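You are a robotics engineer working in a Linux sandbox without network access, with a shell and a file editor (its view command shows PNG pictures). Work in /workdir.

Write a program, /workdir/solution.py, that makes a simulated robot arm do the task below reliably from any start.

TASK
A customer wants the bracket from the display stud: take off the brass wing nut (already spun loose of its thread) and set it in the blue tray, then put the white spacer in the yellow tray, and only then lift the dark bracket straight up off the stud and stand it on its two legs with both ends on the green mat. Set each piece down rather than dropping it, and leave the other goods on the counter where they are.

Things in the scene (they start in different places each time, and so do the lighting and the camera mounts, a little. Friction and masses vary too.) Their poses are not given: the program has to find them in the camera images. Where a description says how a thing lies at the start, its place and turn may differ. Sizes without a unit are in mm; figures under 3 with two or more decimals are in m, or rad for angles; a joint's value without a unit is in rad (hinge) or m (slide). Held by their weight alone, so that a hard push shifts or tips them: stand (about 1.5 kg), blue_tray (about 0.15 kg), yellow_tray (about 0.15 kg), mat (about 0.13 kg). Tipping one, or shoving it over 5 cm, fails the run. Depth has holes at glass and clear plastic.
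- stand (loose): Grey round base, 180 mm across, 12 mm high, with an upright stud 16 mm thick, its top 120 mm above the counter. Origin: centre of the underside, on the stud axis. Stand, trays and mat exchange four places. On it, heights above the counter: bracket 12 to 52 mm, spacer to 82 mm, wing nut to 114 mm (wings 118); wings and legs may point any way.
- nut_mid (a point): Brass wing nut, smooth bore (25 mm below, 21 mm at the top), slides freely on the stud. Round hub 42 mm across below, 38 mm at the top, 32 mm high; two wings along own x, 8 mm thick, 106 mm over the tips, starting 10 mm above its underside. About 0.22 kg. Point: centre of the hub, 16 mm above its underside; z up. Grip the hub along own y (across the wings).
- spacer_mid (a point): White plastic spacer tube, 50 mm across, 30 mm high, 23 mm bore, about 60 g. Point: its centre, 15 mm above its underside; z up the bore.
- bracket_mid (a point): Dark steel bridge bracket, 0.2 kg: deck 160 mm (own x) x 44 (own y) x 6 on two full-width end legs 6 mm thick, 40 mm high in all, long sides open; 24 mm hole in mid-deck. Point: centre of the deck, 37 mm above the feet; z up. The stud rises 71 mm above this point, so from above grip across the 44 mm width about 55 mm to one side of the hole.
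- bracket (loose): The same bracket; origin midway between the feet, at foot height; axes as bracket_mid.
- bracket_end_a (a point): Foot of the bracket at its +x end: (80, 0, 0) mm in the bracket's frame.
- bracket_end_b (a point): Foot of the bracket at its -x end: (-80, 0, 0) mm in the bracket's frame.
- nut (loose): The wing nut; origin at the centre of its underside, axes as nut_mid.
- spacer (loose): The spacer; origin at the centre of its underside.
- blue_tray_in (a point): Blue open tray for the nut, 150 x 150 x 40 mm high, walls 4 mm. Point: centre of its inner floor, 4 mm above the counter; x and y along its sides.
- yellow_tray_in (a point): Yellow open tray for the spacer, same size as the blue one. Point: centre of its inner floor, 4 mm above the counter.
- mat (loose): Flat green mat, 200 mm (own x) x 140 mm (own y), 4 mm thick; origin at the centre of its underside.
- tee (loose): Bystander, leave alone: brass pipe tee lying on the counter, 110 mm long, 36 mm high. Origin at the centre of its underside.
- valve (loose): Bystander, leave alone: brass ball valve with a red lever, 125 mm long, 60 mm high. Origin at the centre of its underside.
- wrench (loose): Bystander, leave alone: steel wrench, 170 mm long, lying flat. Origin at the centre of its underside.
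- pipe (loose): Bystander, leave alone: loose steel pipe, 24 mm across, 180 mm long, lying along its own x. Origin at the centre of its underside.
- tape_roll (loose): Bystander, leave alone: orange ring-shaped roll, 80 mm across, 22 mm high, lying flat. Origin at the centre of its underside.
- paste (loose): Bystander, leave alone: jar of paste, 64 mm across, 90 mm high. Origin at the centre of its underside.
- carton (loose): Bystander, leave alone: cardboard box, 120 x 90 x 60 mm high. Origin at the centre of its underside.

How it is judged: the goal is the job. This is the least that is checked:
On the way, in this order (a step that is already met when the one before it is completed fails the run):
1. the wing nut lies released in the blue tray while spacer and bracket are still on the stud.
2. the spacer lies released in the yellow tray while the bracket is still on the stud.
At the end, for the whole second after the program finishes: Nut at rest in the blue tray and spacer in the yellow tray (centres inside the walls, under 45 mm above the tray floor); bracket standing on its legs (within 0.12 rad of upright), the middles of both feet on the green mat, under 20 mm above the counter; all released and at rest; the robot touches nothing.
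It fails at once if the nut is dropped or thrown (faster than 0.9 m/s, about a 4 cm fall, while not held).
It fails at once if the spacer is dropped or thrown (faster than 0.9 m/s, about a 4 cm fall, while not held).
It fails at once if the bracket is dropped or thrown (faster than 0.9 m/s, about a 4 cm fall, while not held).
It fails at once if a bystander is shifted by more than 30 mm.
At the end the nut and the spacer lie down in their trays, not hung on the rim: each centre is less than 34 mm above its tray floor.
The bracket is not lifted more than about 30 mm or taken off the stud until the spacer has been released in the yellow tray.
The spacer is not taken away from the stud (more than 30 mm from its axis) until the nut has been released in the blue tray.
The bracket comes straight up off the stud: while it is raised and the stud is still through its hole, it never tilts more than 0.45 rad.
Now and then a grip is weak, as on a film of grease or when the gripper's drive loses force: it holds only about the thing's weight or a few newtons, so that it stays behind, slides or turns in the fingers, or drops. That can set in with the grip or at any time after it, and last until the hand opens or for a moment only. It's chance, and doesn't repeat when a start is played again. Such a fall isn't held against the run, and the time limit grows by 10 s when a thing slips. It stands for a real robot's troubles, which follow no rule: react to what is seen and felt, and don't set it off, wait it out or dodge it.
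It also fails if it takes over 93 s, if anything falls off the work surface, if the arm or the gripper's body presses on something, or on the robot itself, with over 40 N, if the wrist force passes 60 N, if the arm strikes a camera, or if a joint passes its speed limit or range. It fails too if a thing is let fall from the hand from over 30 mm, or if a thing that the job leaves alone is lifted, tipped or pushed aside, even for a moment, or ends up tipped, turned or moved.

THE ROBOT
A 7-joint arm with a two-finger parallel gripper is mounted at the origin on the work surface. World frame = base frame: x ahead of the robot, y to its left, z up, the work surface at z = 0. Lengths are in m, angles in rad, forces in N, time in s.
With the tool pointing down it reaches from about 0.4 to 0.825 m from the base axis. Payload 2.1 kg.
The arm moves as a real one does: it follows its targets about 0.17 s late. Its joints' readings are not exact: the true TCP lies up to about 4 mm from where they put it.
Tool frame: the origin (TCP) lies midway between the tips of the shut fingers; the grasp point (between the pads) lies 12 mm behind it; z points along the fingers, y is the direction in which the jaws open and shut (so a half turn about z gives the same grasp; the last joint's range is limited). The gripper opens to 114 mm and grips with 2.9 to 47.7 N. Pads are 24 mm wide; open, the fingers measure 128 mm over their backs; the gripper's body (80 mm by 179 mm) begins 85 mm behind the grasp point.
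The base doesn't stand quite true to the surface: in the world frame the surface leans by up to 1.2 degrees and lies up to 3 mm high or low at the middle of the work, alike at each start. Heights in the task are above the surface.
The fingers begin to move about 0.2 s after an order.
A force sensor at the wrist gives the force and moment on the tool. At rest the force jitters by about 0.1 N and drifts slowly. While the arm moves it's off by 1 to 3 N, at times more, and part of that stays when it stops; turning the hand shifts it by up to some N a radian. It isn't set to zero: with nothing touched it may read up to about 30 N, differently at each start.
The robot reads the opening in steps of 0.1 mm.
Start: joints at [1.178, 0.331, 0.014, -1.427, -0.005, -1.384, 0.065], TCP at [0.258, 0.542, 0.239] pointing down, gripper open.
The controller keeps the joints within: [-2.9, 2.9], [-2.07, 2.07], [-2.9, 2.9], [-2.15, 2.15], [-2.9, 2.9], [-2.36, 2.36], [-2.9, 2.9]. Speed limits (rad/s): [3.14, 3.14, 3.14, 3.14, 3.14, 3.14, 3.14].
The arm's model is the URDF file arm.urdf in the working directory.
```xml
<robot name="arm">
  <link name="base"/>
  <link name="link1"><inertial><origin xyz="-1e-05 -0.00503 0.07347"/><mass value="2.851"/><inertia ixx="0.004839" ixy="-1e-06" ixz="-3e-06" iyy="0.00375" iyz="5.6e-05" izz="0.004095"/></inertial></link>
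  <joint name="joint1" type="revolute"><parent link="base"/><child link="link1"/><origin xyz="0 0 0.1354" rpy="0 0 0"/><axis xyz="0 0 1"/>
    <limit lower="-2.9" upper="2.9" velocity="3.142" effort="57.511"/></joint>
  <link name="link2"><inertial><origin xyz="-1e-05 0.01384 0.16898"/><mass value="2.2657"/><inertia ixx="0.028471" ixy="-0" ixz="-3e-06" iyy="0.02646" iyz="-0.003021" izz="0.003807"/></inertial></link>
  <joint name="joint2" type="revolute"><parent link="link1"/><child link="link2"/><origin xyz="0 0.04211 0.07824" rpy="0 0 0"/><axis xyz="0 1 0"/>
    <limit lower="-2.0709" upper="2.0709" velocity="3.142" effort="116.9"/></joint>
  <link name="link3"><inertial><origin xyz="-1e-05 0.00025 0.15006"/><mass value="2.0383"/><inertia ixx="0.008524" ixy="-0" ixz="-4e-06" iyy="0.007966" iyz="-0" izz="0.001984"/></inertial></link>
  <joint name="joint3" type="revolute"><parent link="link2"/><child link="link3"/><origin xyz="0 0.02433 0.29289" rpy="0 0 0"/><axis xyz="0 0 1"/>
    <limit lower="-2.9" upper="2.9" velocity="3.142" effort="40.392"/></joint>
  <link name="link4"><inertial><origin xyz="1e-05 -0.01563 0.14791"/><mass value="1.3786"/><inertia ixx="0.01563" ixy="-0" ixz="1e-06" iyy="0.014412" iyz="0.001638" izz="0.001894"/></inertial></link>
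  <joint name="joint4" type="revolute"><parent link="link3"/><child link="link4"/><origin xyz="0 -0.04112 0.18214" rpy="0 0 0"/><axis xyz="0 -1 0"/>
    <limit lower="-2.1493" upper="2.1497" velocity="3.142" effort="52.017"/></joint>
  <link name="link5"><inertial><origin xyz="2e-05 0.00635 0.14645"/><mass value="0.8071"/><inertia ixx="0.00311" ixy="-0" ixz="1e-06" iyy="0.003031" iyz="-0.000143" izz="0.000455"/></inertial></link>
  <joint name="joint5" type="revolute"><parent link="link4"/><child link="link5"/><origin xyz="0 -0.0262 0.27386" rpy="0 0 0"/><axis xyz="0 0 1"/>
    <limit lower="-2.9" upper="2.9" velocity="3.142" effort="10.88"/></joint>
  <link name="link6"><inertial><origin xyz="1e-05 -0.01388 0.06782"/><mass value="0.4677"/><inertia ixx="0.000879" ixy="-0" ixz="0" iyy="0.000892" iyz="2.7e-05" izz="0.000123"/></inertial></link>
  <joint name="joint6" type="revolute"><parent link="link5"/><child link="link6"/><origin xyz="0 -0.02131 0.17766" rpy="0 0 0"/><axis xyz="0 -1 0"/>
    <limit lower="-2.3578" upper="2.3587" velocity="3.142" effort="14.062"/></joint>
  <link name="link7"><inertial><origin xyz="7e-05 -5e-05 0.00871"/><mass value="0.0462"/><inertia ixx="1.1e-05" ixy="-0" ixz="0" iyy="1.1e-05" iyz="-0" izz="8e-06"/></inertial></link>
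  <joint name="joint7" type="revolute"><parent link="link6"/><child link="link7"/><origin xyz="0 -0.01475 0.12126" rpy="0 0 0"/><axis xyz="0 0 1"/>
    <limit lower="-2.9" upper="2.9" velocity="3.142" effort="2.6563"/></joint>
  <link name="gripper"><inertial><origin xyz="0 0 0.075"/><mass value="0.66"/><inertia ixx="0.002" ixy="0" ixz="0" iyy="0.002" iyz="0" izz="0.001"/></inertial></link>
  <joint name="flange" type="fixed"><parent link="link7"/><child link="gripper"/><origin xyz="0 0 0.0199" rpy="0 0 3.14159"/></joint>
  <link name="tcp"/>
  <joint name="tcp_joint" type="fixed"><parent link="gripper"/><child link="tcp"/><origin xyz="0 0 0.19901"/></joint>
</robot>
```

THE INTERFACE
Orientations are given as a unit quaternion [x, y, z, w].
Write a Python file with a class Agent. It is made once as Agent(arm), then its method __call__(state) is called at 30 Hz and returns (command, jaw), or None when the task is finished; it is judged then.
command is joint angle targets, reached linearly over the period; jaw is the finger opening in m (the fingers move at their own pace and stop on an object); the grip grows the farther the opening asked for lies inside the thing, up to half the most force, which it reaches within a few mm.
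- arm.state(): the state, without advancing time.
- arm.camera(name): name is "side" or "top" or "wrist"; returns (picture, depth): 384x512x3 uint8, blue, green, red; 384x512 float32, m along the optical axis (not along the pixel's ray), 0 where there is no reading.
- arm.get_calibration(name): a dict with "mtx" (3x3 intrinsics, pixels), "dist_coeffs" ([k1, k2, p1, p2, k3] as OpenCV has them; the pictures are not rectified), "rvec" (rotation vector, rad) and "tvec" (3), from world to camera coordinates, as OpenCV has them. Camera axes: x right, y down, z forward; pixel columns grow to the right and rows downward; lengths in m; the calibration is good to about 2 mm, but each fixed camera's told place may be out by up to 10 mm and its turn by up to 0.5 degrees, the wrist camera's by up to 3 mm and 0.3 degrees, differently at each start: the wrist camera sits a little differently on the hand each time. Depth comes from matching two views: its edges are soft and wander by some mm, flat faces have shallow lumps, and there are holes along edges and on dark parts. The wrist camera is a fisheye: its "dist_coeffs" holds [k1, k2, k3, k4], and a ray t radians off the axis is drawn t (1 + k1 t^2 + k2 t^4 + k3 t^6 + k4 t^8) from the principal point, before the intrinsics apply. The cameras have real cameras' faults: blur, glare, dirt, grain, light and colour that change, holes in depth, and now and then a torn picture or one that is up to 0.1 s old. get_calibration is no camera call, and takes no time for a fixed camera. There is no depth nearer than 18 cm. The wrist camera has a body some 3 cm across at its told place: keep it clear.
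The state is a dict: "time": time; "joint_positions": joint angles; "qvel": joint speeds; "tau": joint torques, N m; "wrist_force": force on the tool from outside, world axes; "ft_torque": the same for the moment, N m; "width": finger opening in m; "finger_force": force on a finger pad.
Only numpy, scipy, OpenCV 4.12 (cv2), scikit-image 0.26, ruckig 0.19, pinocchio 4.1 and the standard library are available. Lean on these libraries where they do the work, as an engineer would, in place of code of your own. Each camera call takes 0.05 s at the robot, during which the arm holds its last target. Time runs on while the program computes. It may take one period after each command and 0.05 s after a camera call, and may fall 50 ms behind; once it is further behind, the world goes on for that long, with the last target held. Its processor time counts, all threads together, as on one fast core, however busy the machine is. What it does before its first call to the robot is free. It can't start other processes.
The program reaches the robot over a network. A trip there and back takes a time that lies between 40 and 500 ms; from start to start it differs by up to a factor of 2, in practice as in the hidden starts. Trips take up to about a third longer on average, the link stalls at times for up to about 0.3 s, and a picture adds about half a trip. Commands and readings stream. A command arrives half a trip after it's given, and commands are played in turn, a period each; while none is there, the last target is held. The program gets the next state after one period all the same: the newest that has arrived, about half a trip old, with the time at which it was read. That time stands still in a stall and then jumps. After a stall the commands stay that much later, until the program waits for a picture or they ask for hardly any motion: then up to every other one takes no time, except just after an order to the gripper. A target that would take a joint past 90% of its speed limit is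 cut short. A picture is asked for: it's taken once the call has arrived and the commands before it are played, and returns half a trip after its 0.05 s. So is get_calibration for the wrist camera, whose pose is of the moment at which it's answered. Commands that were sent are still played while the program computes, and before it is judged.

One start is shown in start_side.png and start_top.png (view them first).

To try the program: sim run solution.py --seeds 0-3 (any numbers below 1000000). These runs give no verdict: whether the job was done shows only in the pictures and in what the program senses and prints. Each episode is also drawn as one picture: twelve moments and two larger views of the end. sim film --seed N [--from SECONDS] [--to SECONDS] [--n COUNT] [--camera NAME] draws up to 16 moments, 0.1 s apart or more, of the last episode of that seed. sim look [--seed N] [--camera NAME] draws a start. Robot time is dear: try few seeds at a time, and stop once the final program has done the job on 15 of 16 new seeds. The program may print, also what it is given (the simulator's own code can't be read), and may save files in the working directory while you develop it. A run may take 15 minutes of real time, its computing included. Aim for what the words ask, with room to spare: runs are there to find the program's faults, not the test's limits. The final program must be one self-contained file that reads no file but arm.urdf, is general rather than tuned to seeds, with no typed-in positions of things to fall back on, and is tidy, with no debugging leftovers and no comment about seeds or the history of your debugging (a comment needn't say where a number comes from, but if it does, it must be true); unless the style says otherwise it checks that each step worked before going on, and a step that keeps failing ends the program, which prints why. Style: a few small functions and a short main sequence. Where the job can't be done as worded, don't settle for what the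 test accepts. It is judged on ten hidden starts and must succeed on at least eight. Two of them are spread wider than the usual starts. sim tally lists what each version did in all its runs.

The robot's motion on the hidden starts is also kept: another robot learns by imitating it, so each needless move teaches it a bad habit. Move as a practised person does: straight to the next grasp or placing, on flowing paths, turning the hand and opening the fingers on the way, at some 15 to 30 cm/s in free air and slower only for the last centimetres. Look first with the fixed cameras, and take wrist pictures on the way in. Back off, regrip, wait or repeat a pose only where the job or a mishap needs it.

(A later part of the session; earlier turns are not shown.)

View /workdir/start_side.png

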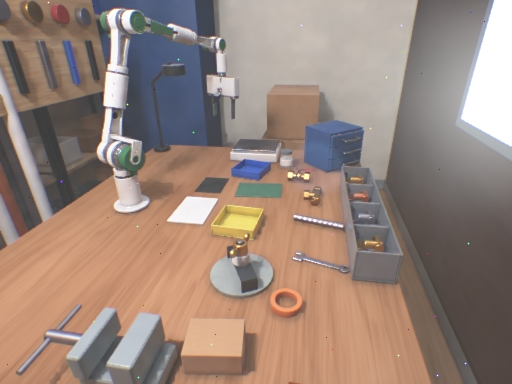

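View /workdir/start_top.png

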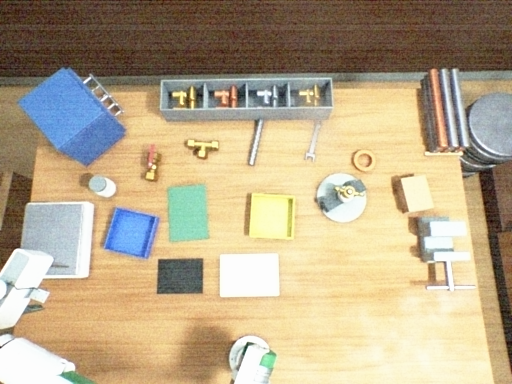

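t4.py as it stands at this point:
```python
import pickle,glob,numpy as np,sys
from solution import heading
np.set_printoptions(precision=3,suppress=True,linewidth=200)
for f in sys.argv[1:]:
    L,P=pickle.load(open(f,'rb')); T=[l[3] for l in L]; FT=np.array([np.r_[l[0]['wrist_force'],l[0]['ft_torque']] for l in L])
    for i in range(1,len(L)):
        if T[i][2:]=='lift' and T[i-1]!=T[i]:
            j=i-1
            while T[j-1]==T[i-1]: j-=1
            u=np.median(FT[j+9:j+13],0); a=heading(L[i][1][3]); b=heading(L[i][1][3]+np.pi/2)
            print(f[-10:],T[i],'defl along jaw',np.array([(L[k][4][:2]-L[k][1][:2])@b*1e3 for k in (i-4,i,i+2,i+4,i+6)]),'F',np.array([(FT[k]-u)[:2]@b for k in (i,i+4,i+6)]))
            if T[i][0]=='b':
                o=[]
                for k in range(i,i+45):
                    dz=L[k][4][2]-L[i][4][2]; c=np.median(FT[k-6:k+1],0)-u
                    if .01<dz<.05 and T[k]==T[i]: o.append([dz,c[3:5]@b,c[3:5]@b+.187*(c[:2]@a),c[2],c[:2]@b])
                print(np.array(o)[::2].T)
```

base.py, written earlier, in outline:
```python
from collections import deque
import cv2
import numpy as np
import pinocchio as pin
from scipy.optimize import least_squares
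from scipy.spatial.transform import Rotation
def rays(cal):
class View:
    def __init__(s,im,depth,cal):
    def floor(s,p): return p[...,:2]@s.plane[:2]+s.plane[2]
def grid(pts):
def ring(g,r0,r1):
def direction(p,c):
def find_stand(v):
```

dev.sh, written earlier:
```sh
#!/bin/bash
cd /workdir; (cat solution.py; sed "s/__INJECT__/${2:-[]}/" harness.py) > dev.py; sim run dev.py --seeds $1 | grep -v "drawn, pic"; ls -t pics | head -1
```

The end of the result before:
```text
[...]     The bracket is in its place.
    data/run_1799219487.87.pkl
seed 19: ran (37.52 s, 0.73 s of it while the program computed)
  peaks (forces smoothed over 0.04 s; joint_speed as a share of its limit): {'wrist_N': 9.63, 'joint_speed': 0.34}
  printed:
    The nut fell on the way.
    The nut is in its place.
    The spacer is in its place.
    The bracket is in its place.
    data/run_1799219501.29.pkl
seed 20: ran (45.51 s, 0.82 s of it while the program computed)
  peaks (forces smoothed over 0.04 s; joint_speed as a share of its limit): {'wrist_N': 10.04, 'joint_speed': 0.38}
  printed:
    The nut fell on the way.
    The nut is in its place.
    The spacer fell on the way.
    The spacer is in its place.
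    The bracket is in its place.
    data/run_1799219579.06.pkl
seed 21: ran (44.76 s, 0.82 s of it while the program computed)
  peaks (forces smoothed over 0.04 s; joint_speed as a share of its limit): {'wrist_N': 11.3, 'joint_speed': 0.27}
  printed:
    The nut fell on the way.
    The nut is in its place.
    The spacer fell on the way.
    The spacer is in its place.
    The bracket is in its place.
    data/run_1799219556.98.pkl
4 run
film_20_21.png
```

```bash
cd /workdir; python3 t4.py data/run_17992194*.pkl data/run_17992195*.pkl | grep -A5 b:lift; python3 pl.py data/run_1799219487.87.pkl
```

View /workdir/m.png

View /workdir/m2.png

```text
487.87.pkl b:lift defl along jaw [ 0.023 -0.275 -0.242 -0.176 -0.083] F [ 0.62  -0.194 -0.208]
[[ 0.012  0.017  0.022  0.027  0.032  0.037  0.042  0.048]
 [ 0.025  0.049  0.052  0.054  0.062  0.078  0.078  0.079]
 [ 0.075  0.143  0.113  0.151  0.144  0.173  0.174  0.198]
 [-2.072 -2.239 -1.94  -2.084 -1.953 -1.827 -1.827 -1.966]
 [-0.215 -0.303 -0.237 -0.253 -0.101  0.082 -0.199 -0.245]]
--
501.29.pkl b:lift defl along jaw [-0.146 -0.322 -0.293 -0.214 -0.127] F [0.861 0.193 0.225]
[[ 0.012  0.017  0.022  0.027  0.032  0.037  0.042  0.048]
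 [-0.051 -0.006  0.047  0.07   0.097  0.104  0.103  0.101]
 [ 0.18   0.094  0.132  0.127  0.137  0.133  0.099  0.08 ]
 [-2.606 -2.606 -2.372 -2.624 -2.609 -2.609 -2.609 -2.747]
 [-0.905 -0.359 -0.34   0.009  0.019 -0.102 -0.096 -0.183]]
--
556.98.pkl b:lift defl along jaw [-0.15  -0.251 -0.231 -0.166 -0.09 ] F [-0.05  -0.063 -0.089]
[[ 0.013  0.018  0.023  0.028  0.033  0.038  0.043  0.05 ]
 [ 0.102  0.103  0.096  0.09   0.091  0.094  0.096  0.103]
 [ 0.116  0.099  0.078  0.068  0.066  0.069  0.077  0.131]
 [-2.622 -2.717 -2.717 -2.489 -2.32  -2.491 -2.55  -2.566]
 [ 0.083  0.137  0.039  0.052 -0.076 -0.156 -0.172 -0.075]]
--
579.06.pkl b:lift defl along jaw [ 0.138 -0.291 -0.263 -0.19  -0.101] F [-0.037 -0.051 -0.052]
[[ 0.012  0.017  0.023  0.028  0.033  0.038  0.043  0.05 ]
 [ 0.119  0.121  0.124  0.118  0.114  0.118  0.112  0.119]
 [ 0.117  0.135  0.11   0.099  0.086  0.106  0.109  0.173]
 [-2.592 -2.592 -2.457 -2.047 -1.944 -1.944 -2.021 -2.072]
 [ 0.262  0.026  0.082  0.011  0.029  0.272  0.349  0.238]]
```

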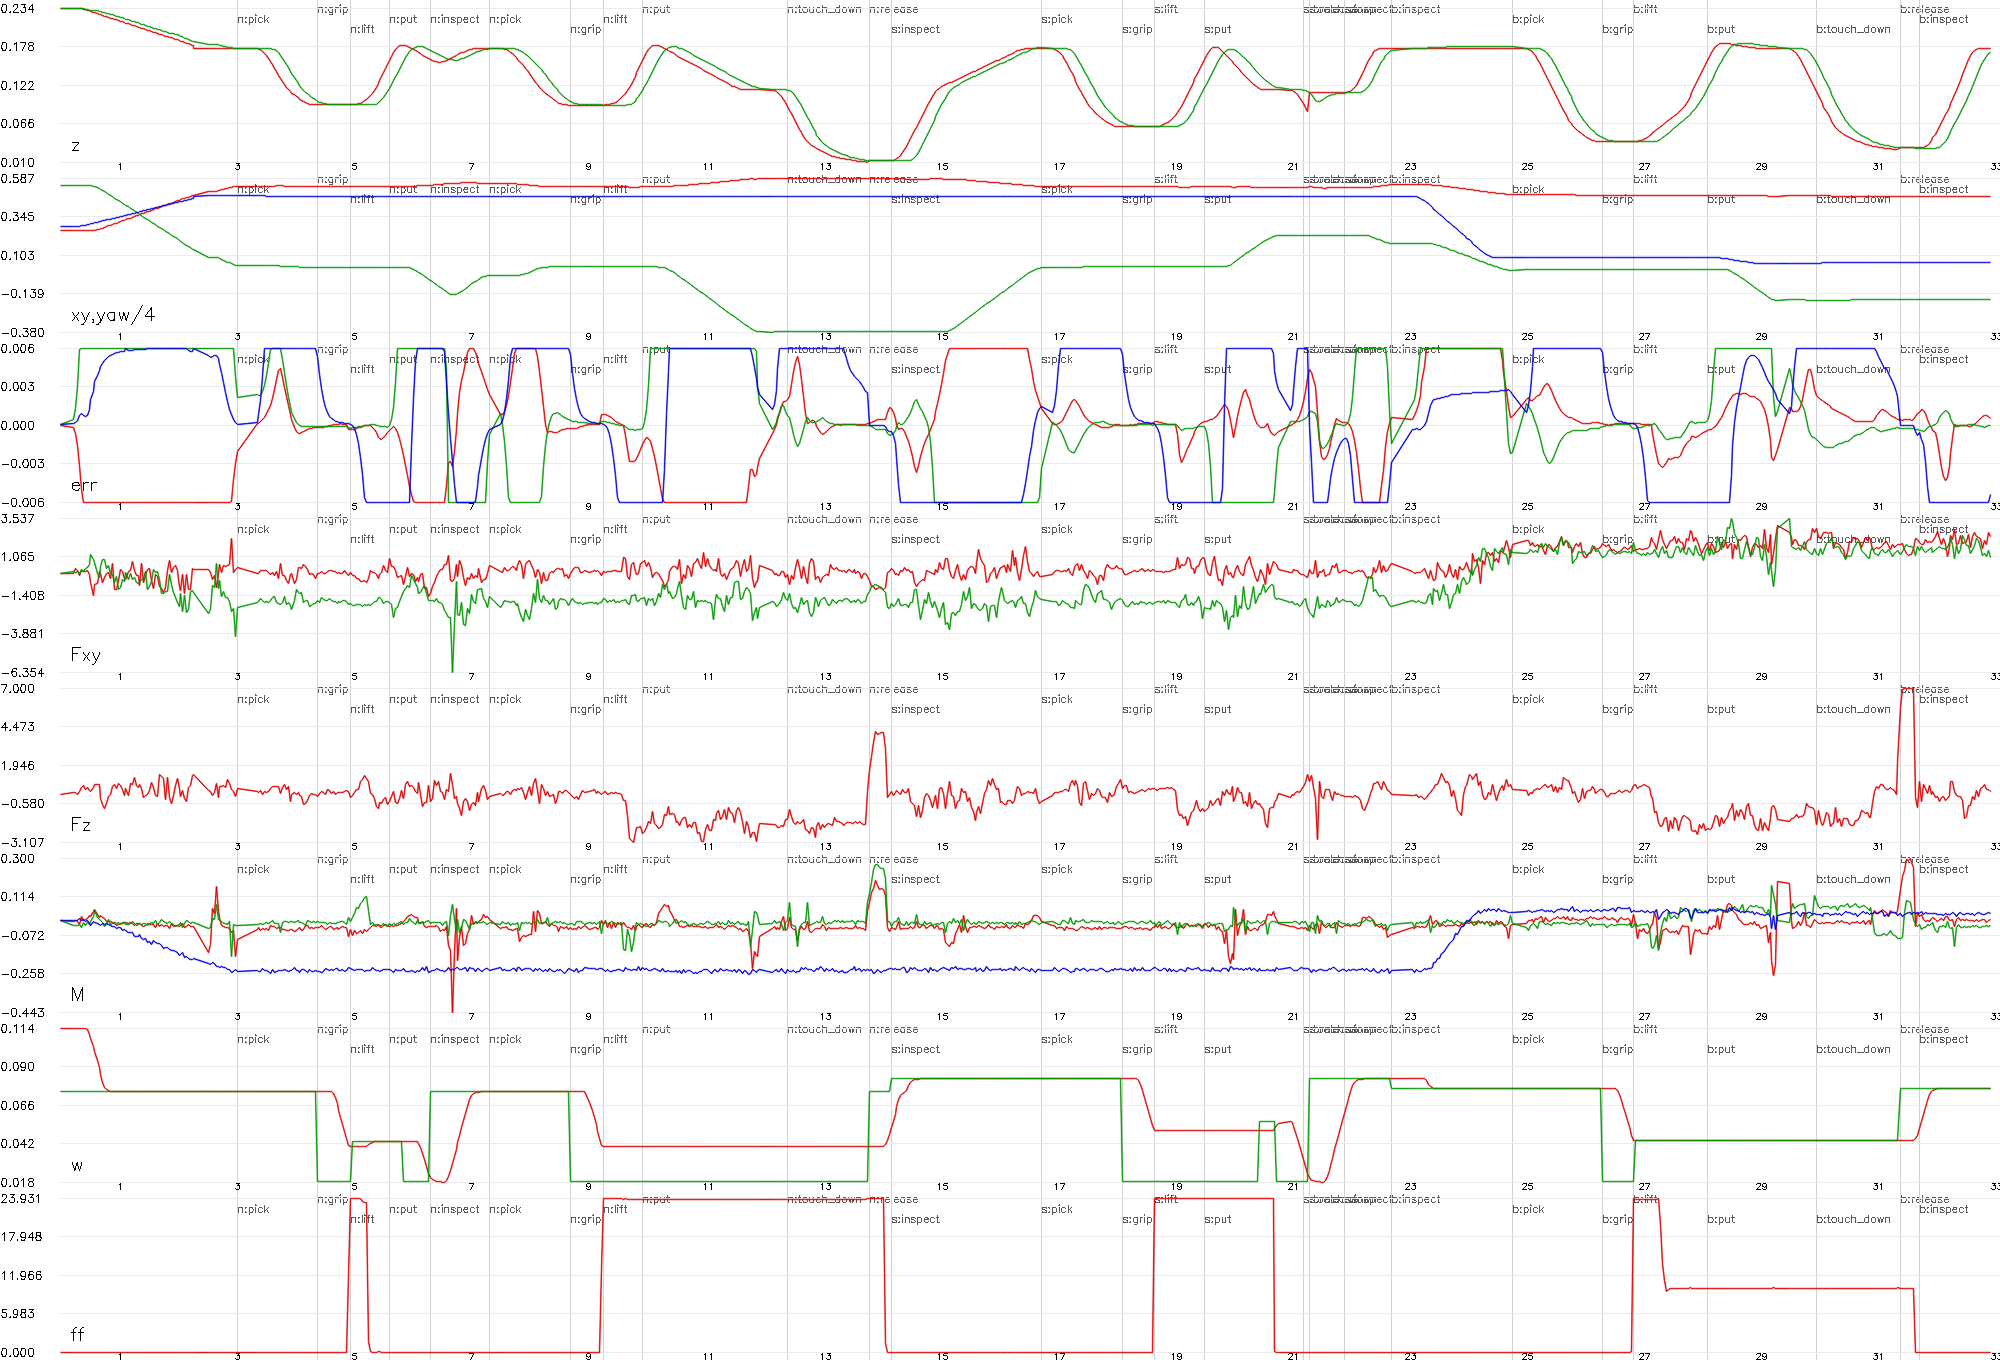

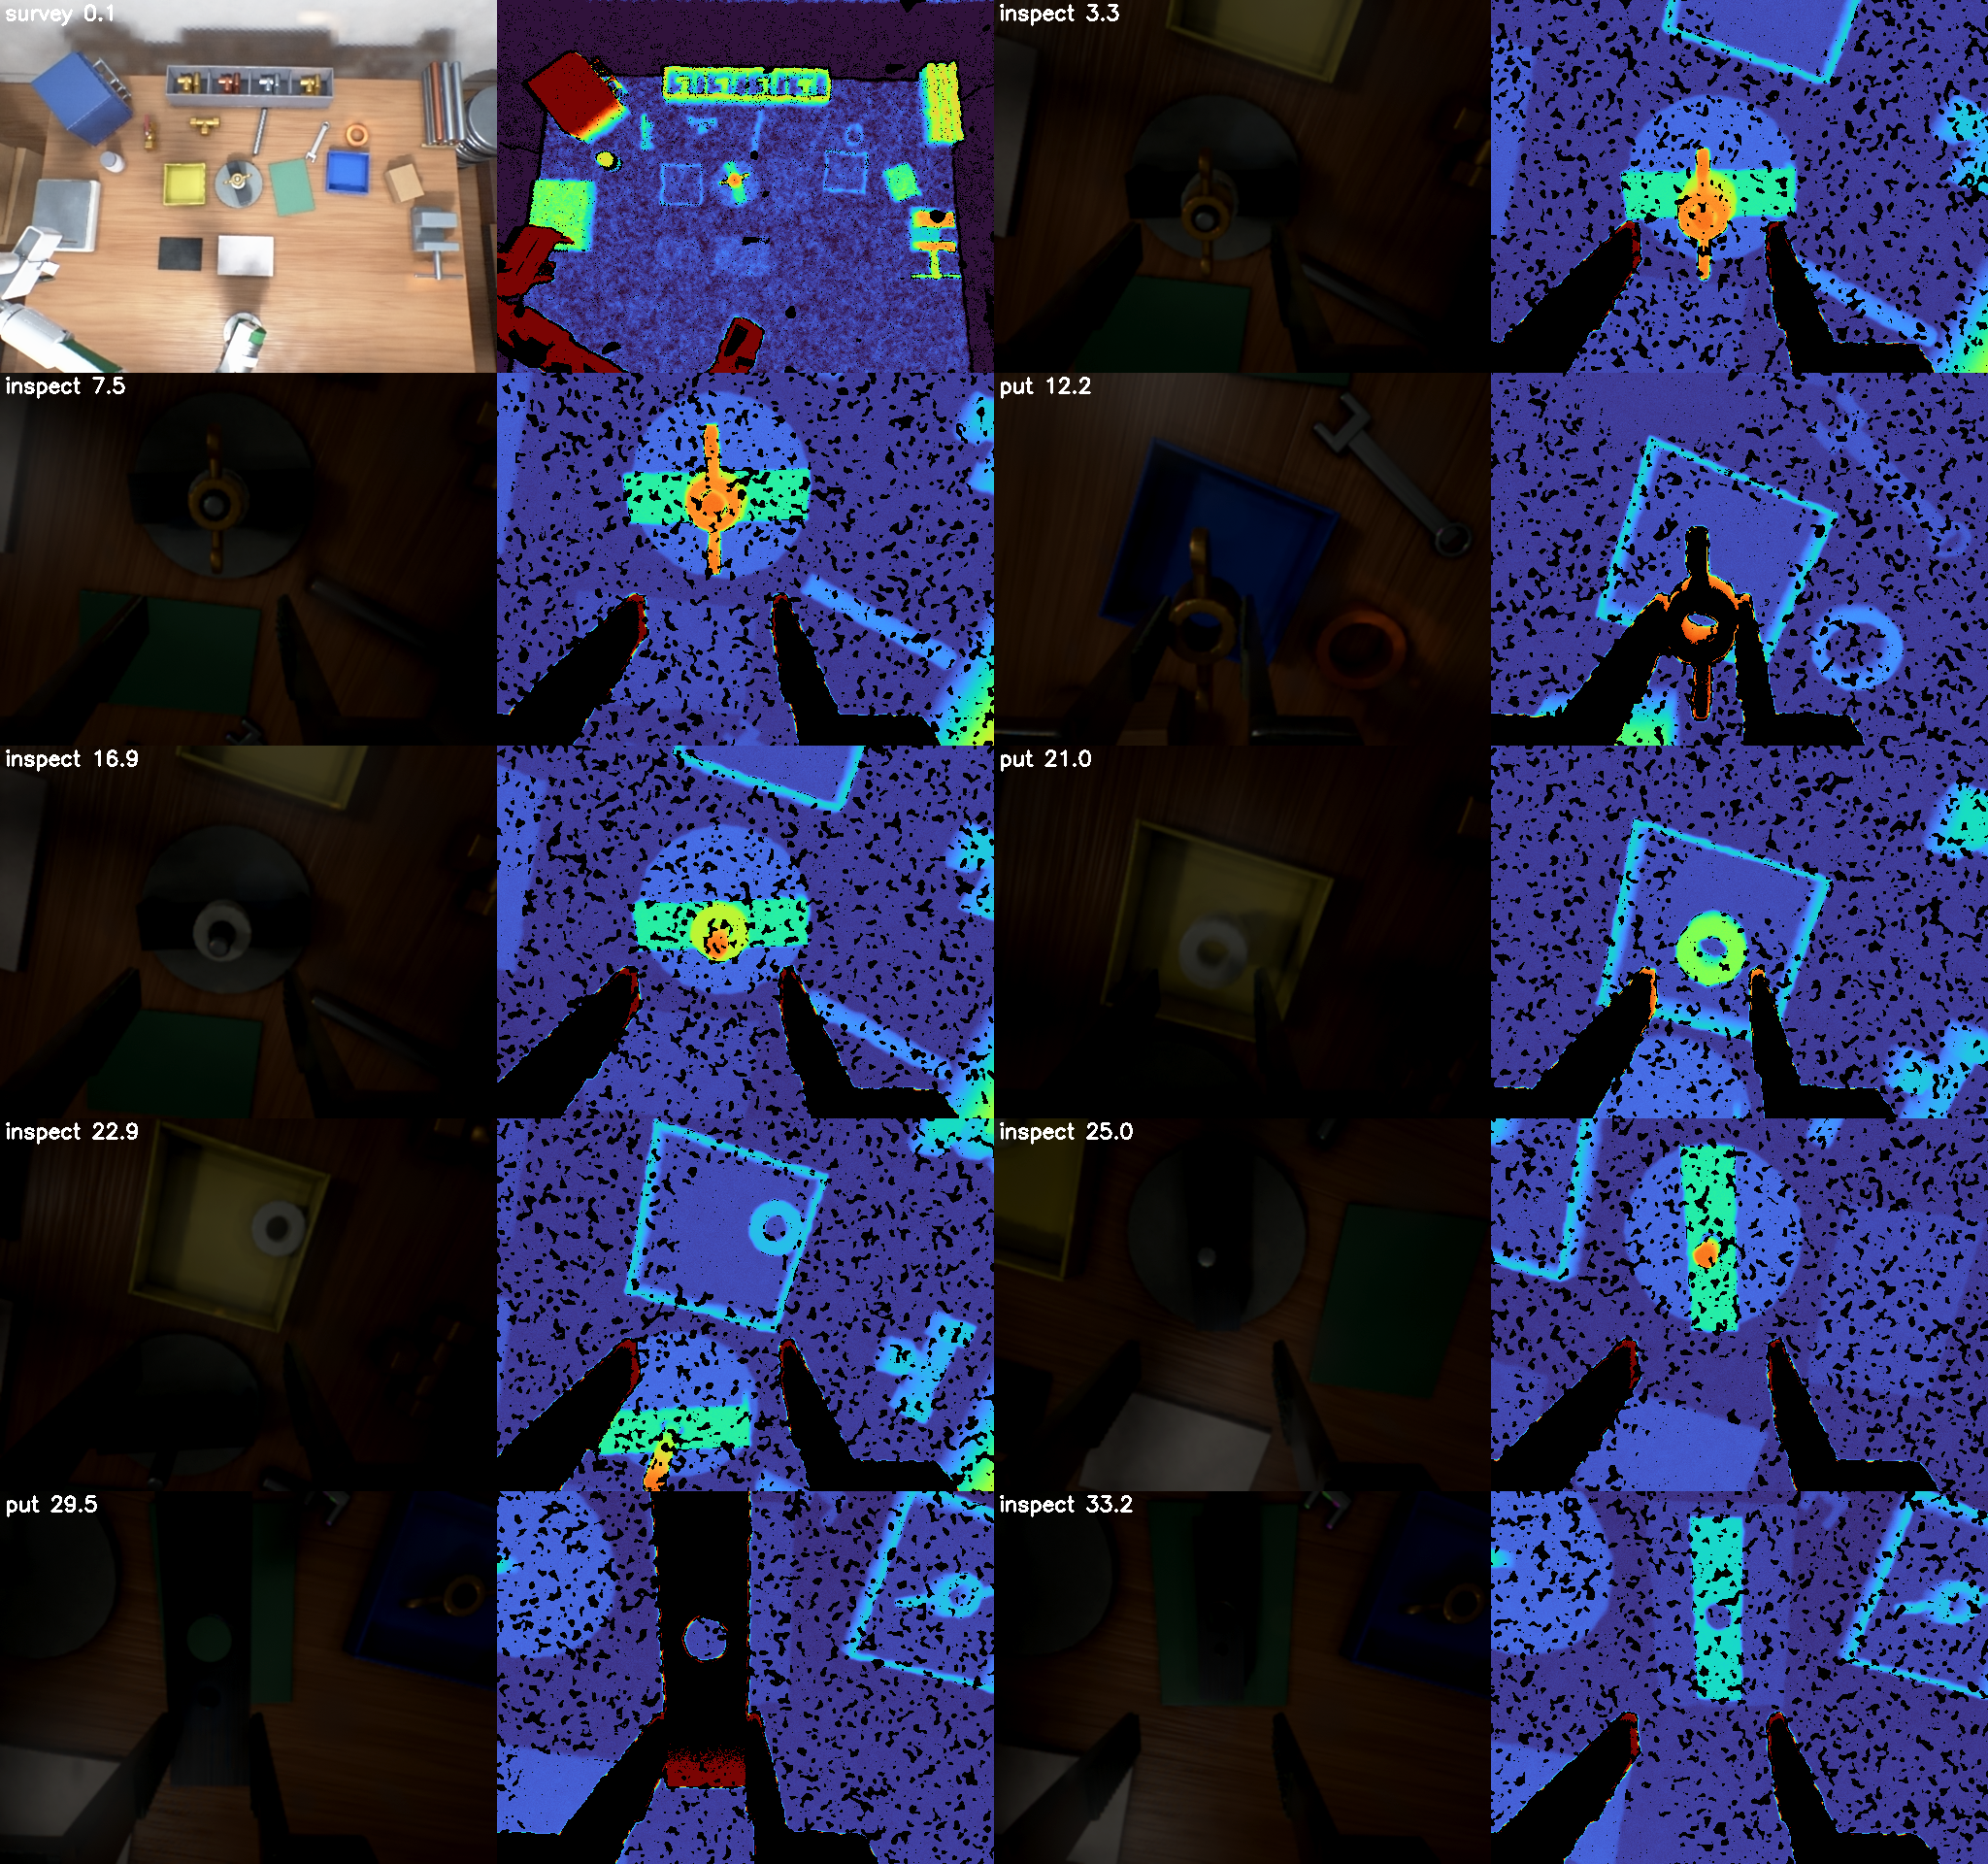

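```bash
cd /workdir; ./dev.sh 22-25 "[('b:lift',0.0,19,0.00022),('b:put',0.5,0.4,0.005)]"; sim tally | tail -4
```

```text
seed 22: ran (66.73 s, 1.41 s of it while the program computed)
  peaks (forces smoothed over 0.04 s; joint_speed as a share of its limit): {'wrist_N': 8.52, 'joint_speed': 0.42}
  printed:
    The nut is in its place.
    The spacer is in its place.
    The bracket did not come up properly.
    The bracket fell on the way.
    The bracket had to be looked for.
    The bracket had to be looked for.
    The bracket had to be looked for.
    The bracket had to be looked for.
    Stopped: the bracket could not be brought to its place
    data/run_1799220112.91.pkl
seed 23: ran (69.72 s, 1.48 s of it while the program computed)
  peaks (forces smoothed over 0.04 s; joint_speed as a share of its limit): {'wrist_N': 7.21, 'joint_speed': 0.34}
  printed:
    The nut is in its place.
    The spacer is in its place.
    The bracket did not come up properly.
    The bracket had to be looked for.
    The bracket had to be looked for.
    The bracket had to be looked for.
    The bracket had to be looked for.
    Stopped: the bracket could not be brought to its place
    data/run_1799220132.73.pkl
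seed 24: ran (37.56 s, 0.23 s of it while the program computed)
  peaks (forces smoothed over 0.04 s; joint_speed as a share of its limit): {'wrist_N': 9.26, 'joint_speed': 0.22}
  printed:
    The nut is in its place.
    The spacer is in its place.
    Stopped: the gripper does not open
    data/run_1799219922.91.pkl
seed 25: ran (46.09 s, 0.59 s of it while the program computed)
  peaks (forces smoothed over 0.04 s; joint_speed as a share of its limit): {'wrist_N': 6.09, 'joint_speed': 0.43}
  printed:
    The nut is in its place.
    The spacer is in its place.
    The bracket did not come up properly.
    The bracket fell on the way.
    The bracket is in its place.
    data/run_1799220001.32.pkl
4 run
film_24_25.png
version 5, dev.py: 3 runs, on seeds 15-17; peak wrist force 10 N, highest fall 135 mm, largest shift of a thing to be left alone 0 mm
version 6, dev.py: 4 runs, on seeds 18-21; peak wrist force 11 N, highest fall 96 mm, largest shift of a thing to be left alone 0 mm
version 7, dev.py: 4 runs, on seeds 22-25; peak wrist force 9 N, highest fall 115 mm, largest shift of a thing to be left alone 4 mm
The program as it stands hasn't run.
```

```bash
cd /workdir; cat > ov.py <<'E'
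import pickle,sys,cv2,numpy as np
from base import View
rows=[]
for a in sys.argv[1:]:
    f,t0=a.split(':'); L,P=pickle.load(open(glob_:=__import__('glob').glob(f'data/*{f}*')[0],'rb')); r=[]
    for c,tag,im,d,k,st in [p for p in P if p[5]['time']>float(t0)][:4]:
        im=(255*(im/max(np.percentile(im,99),1)).clip(0,1)**.7).astype('u1'); cv2.putText(im,f"{f} {tag} {st['time']:.1f}",(5,20),0,.7,(255,255,255),2); r.append(im)
    rows.append(np.hstack(r+[r[0]*0]*(4-len(r))))
cv2.imwrite('m2.png',np.vstack(rows))
E
python3 pl.py data/run_1799219922.91.pkl 24 40; cp m.png a.png; python3 pl.py data/run_1799220132.73.pkl 20 40; python3 ov.py 0112.91:27 0132.73:22 0001.32:28
```

View /workdir/m2.png

View /workdir/a.png

View /workdir/m.png

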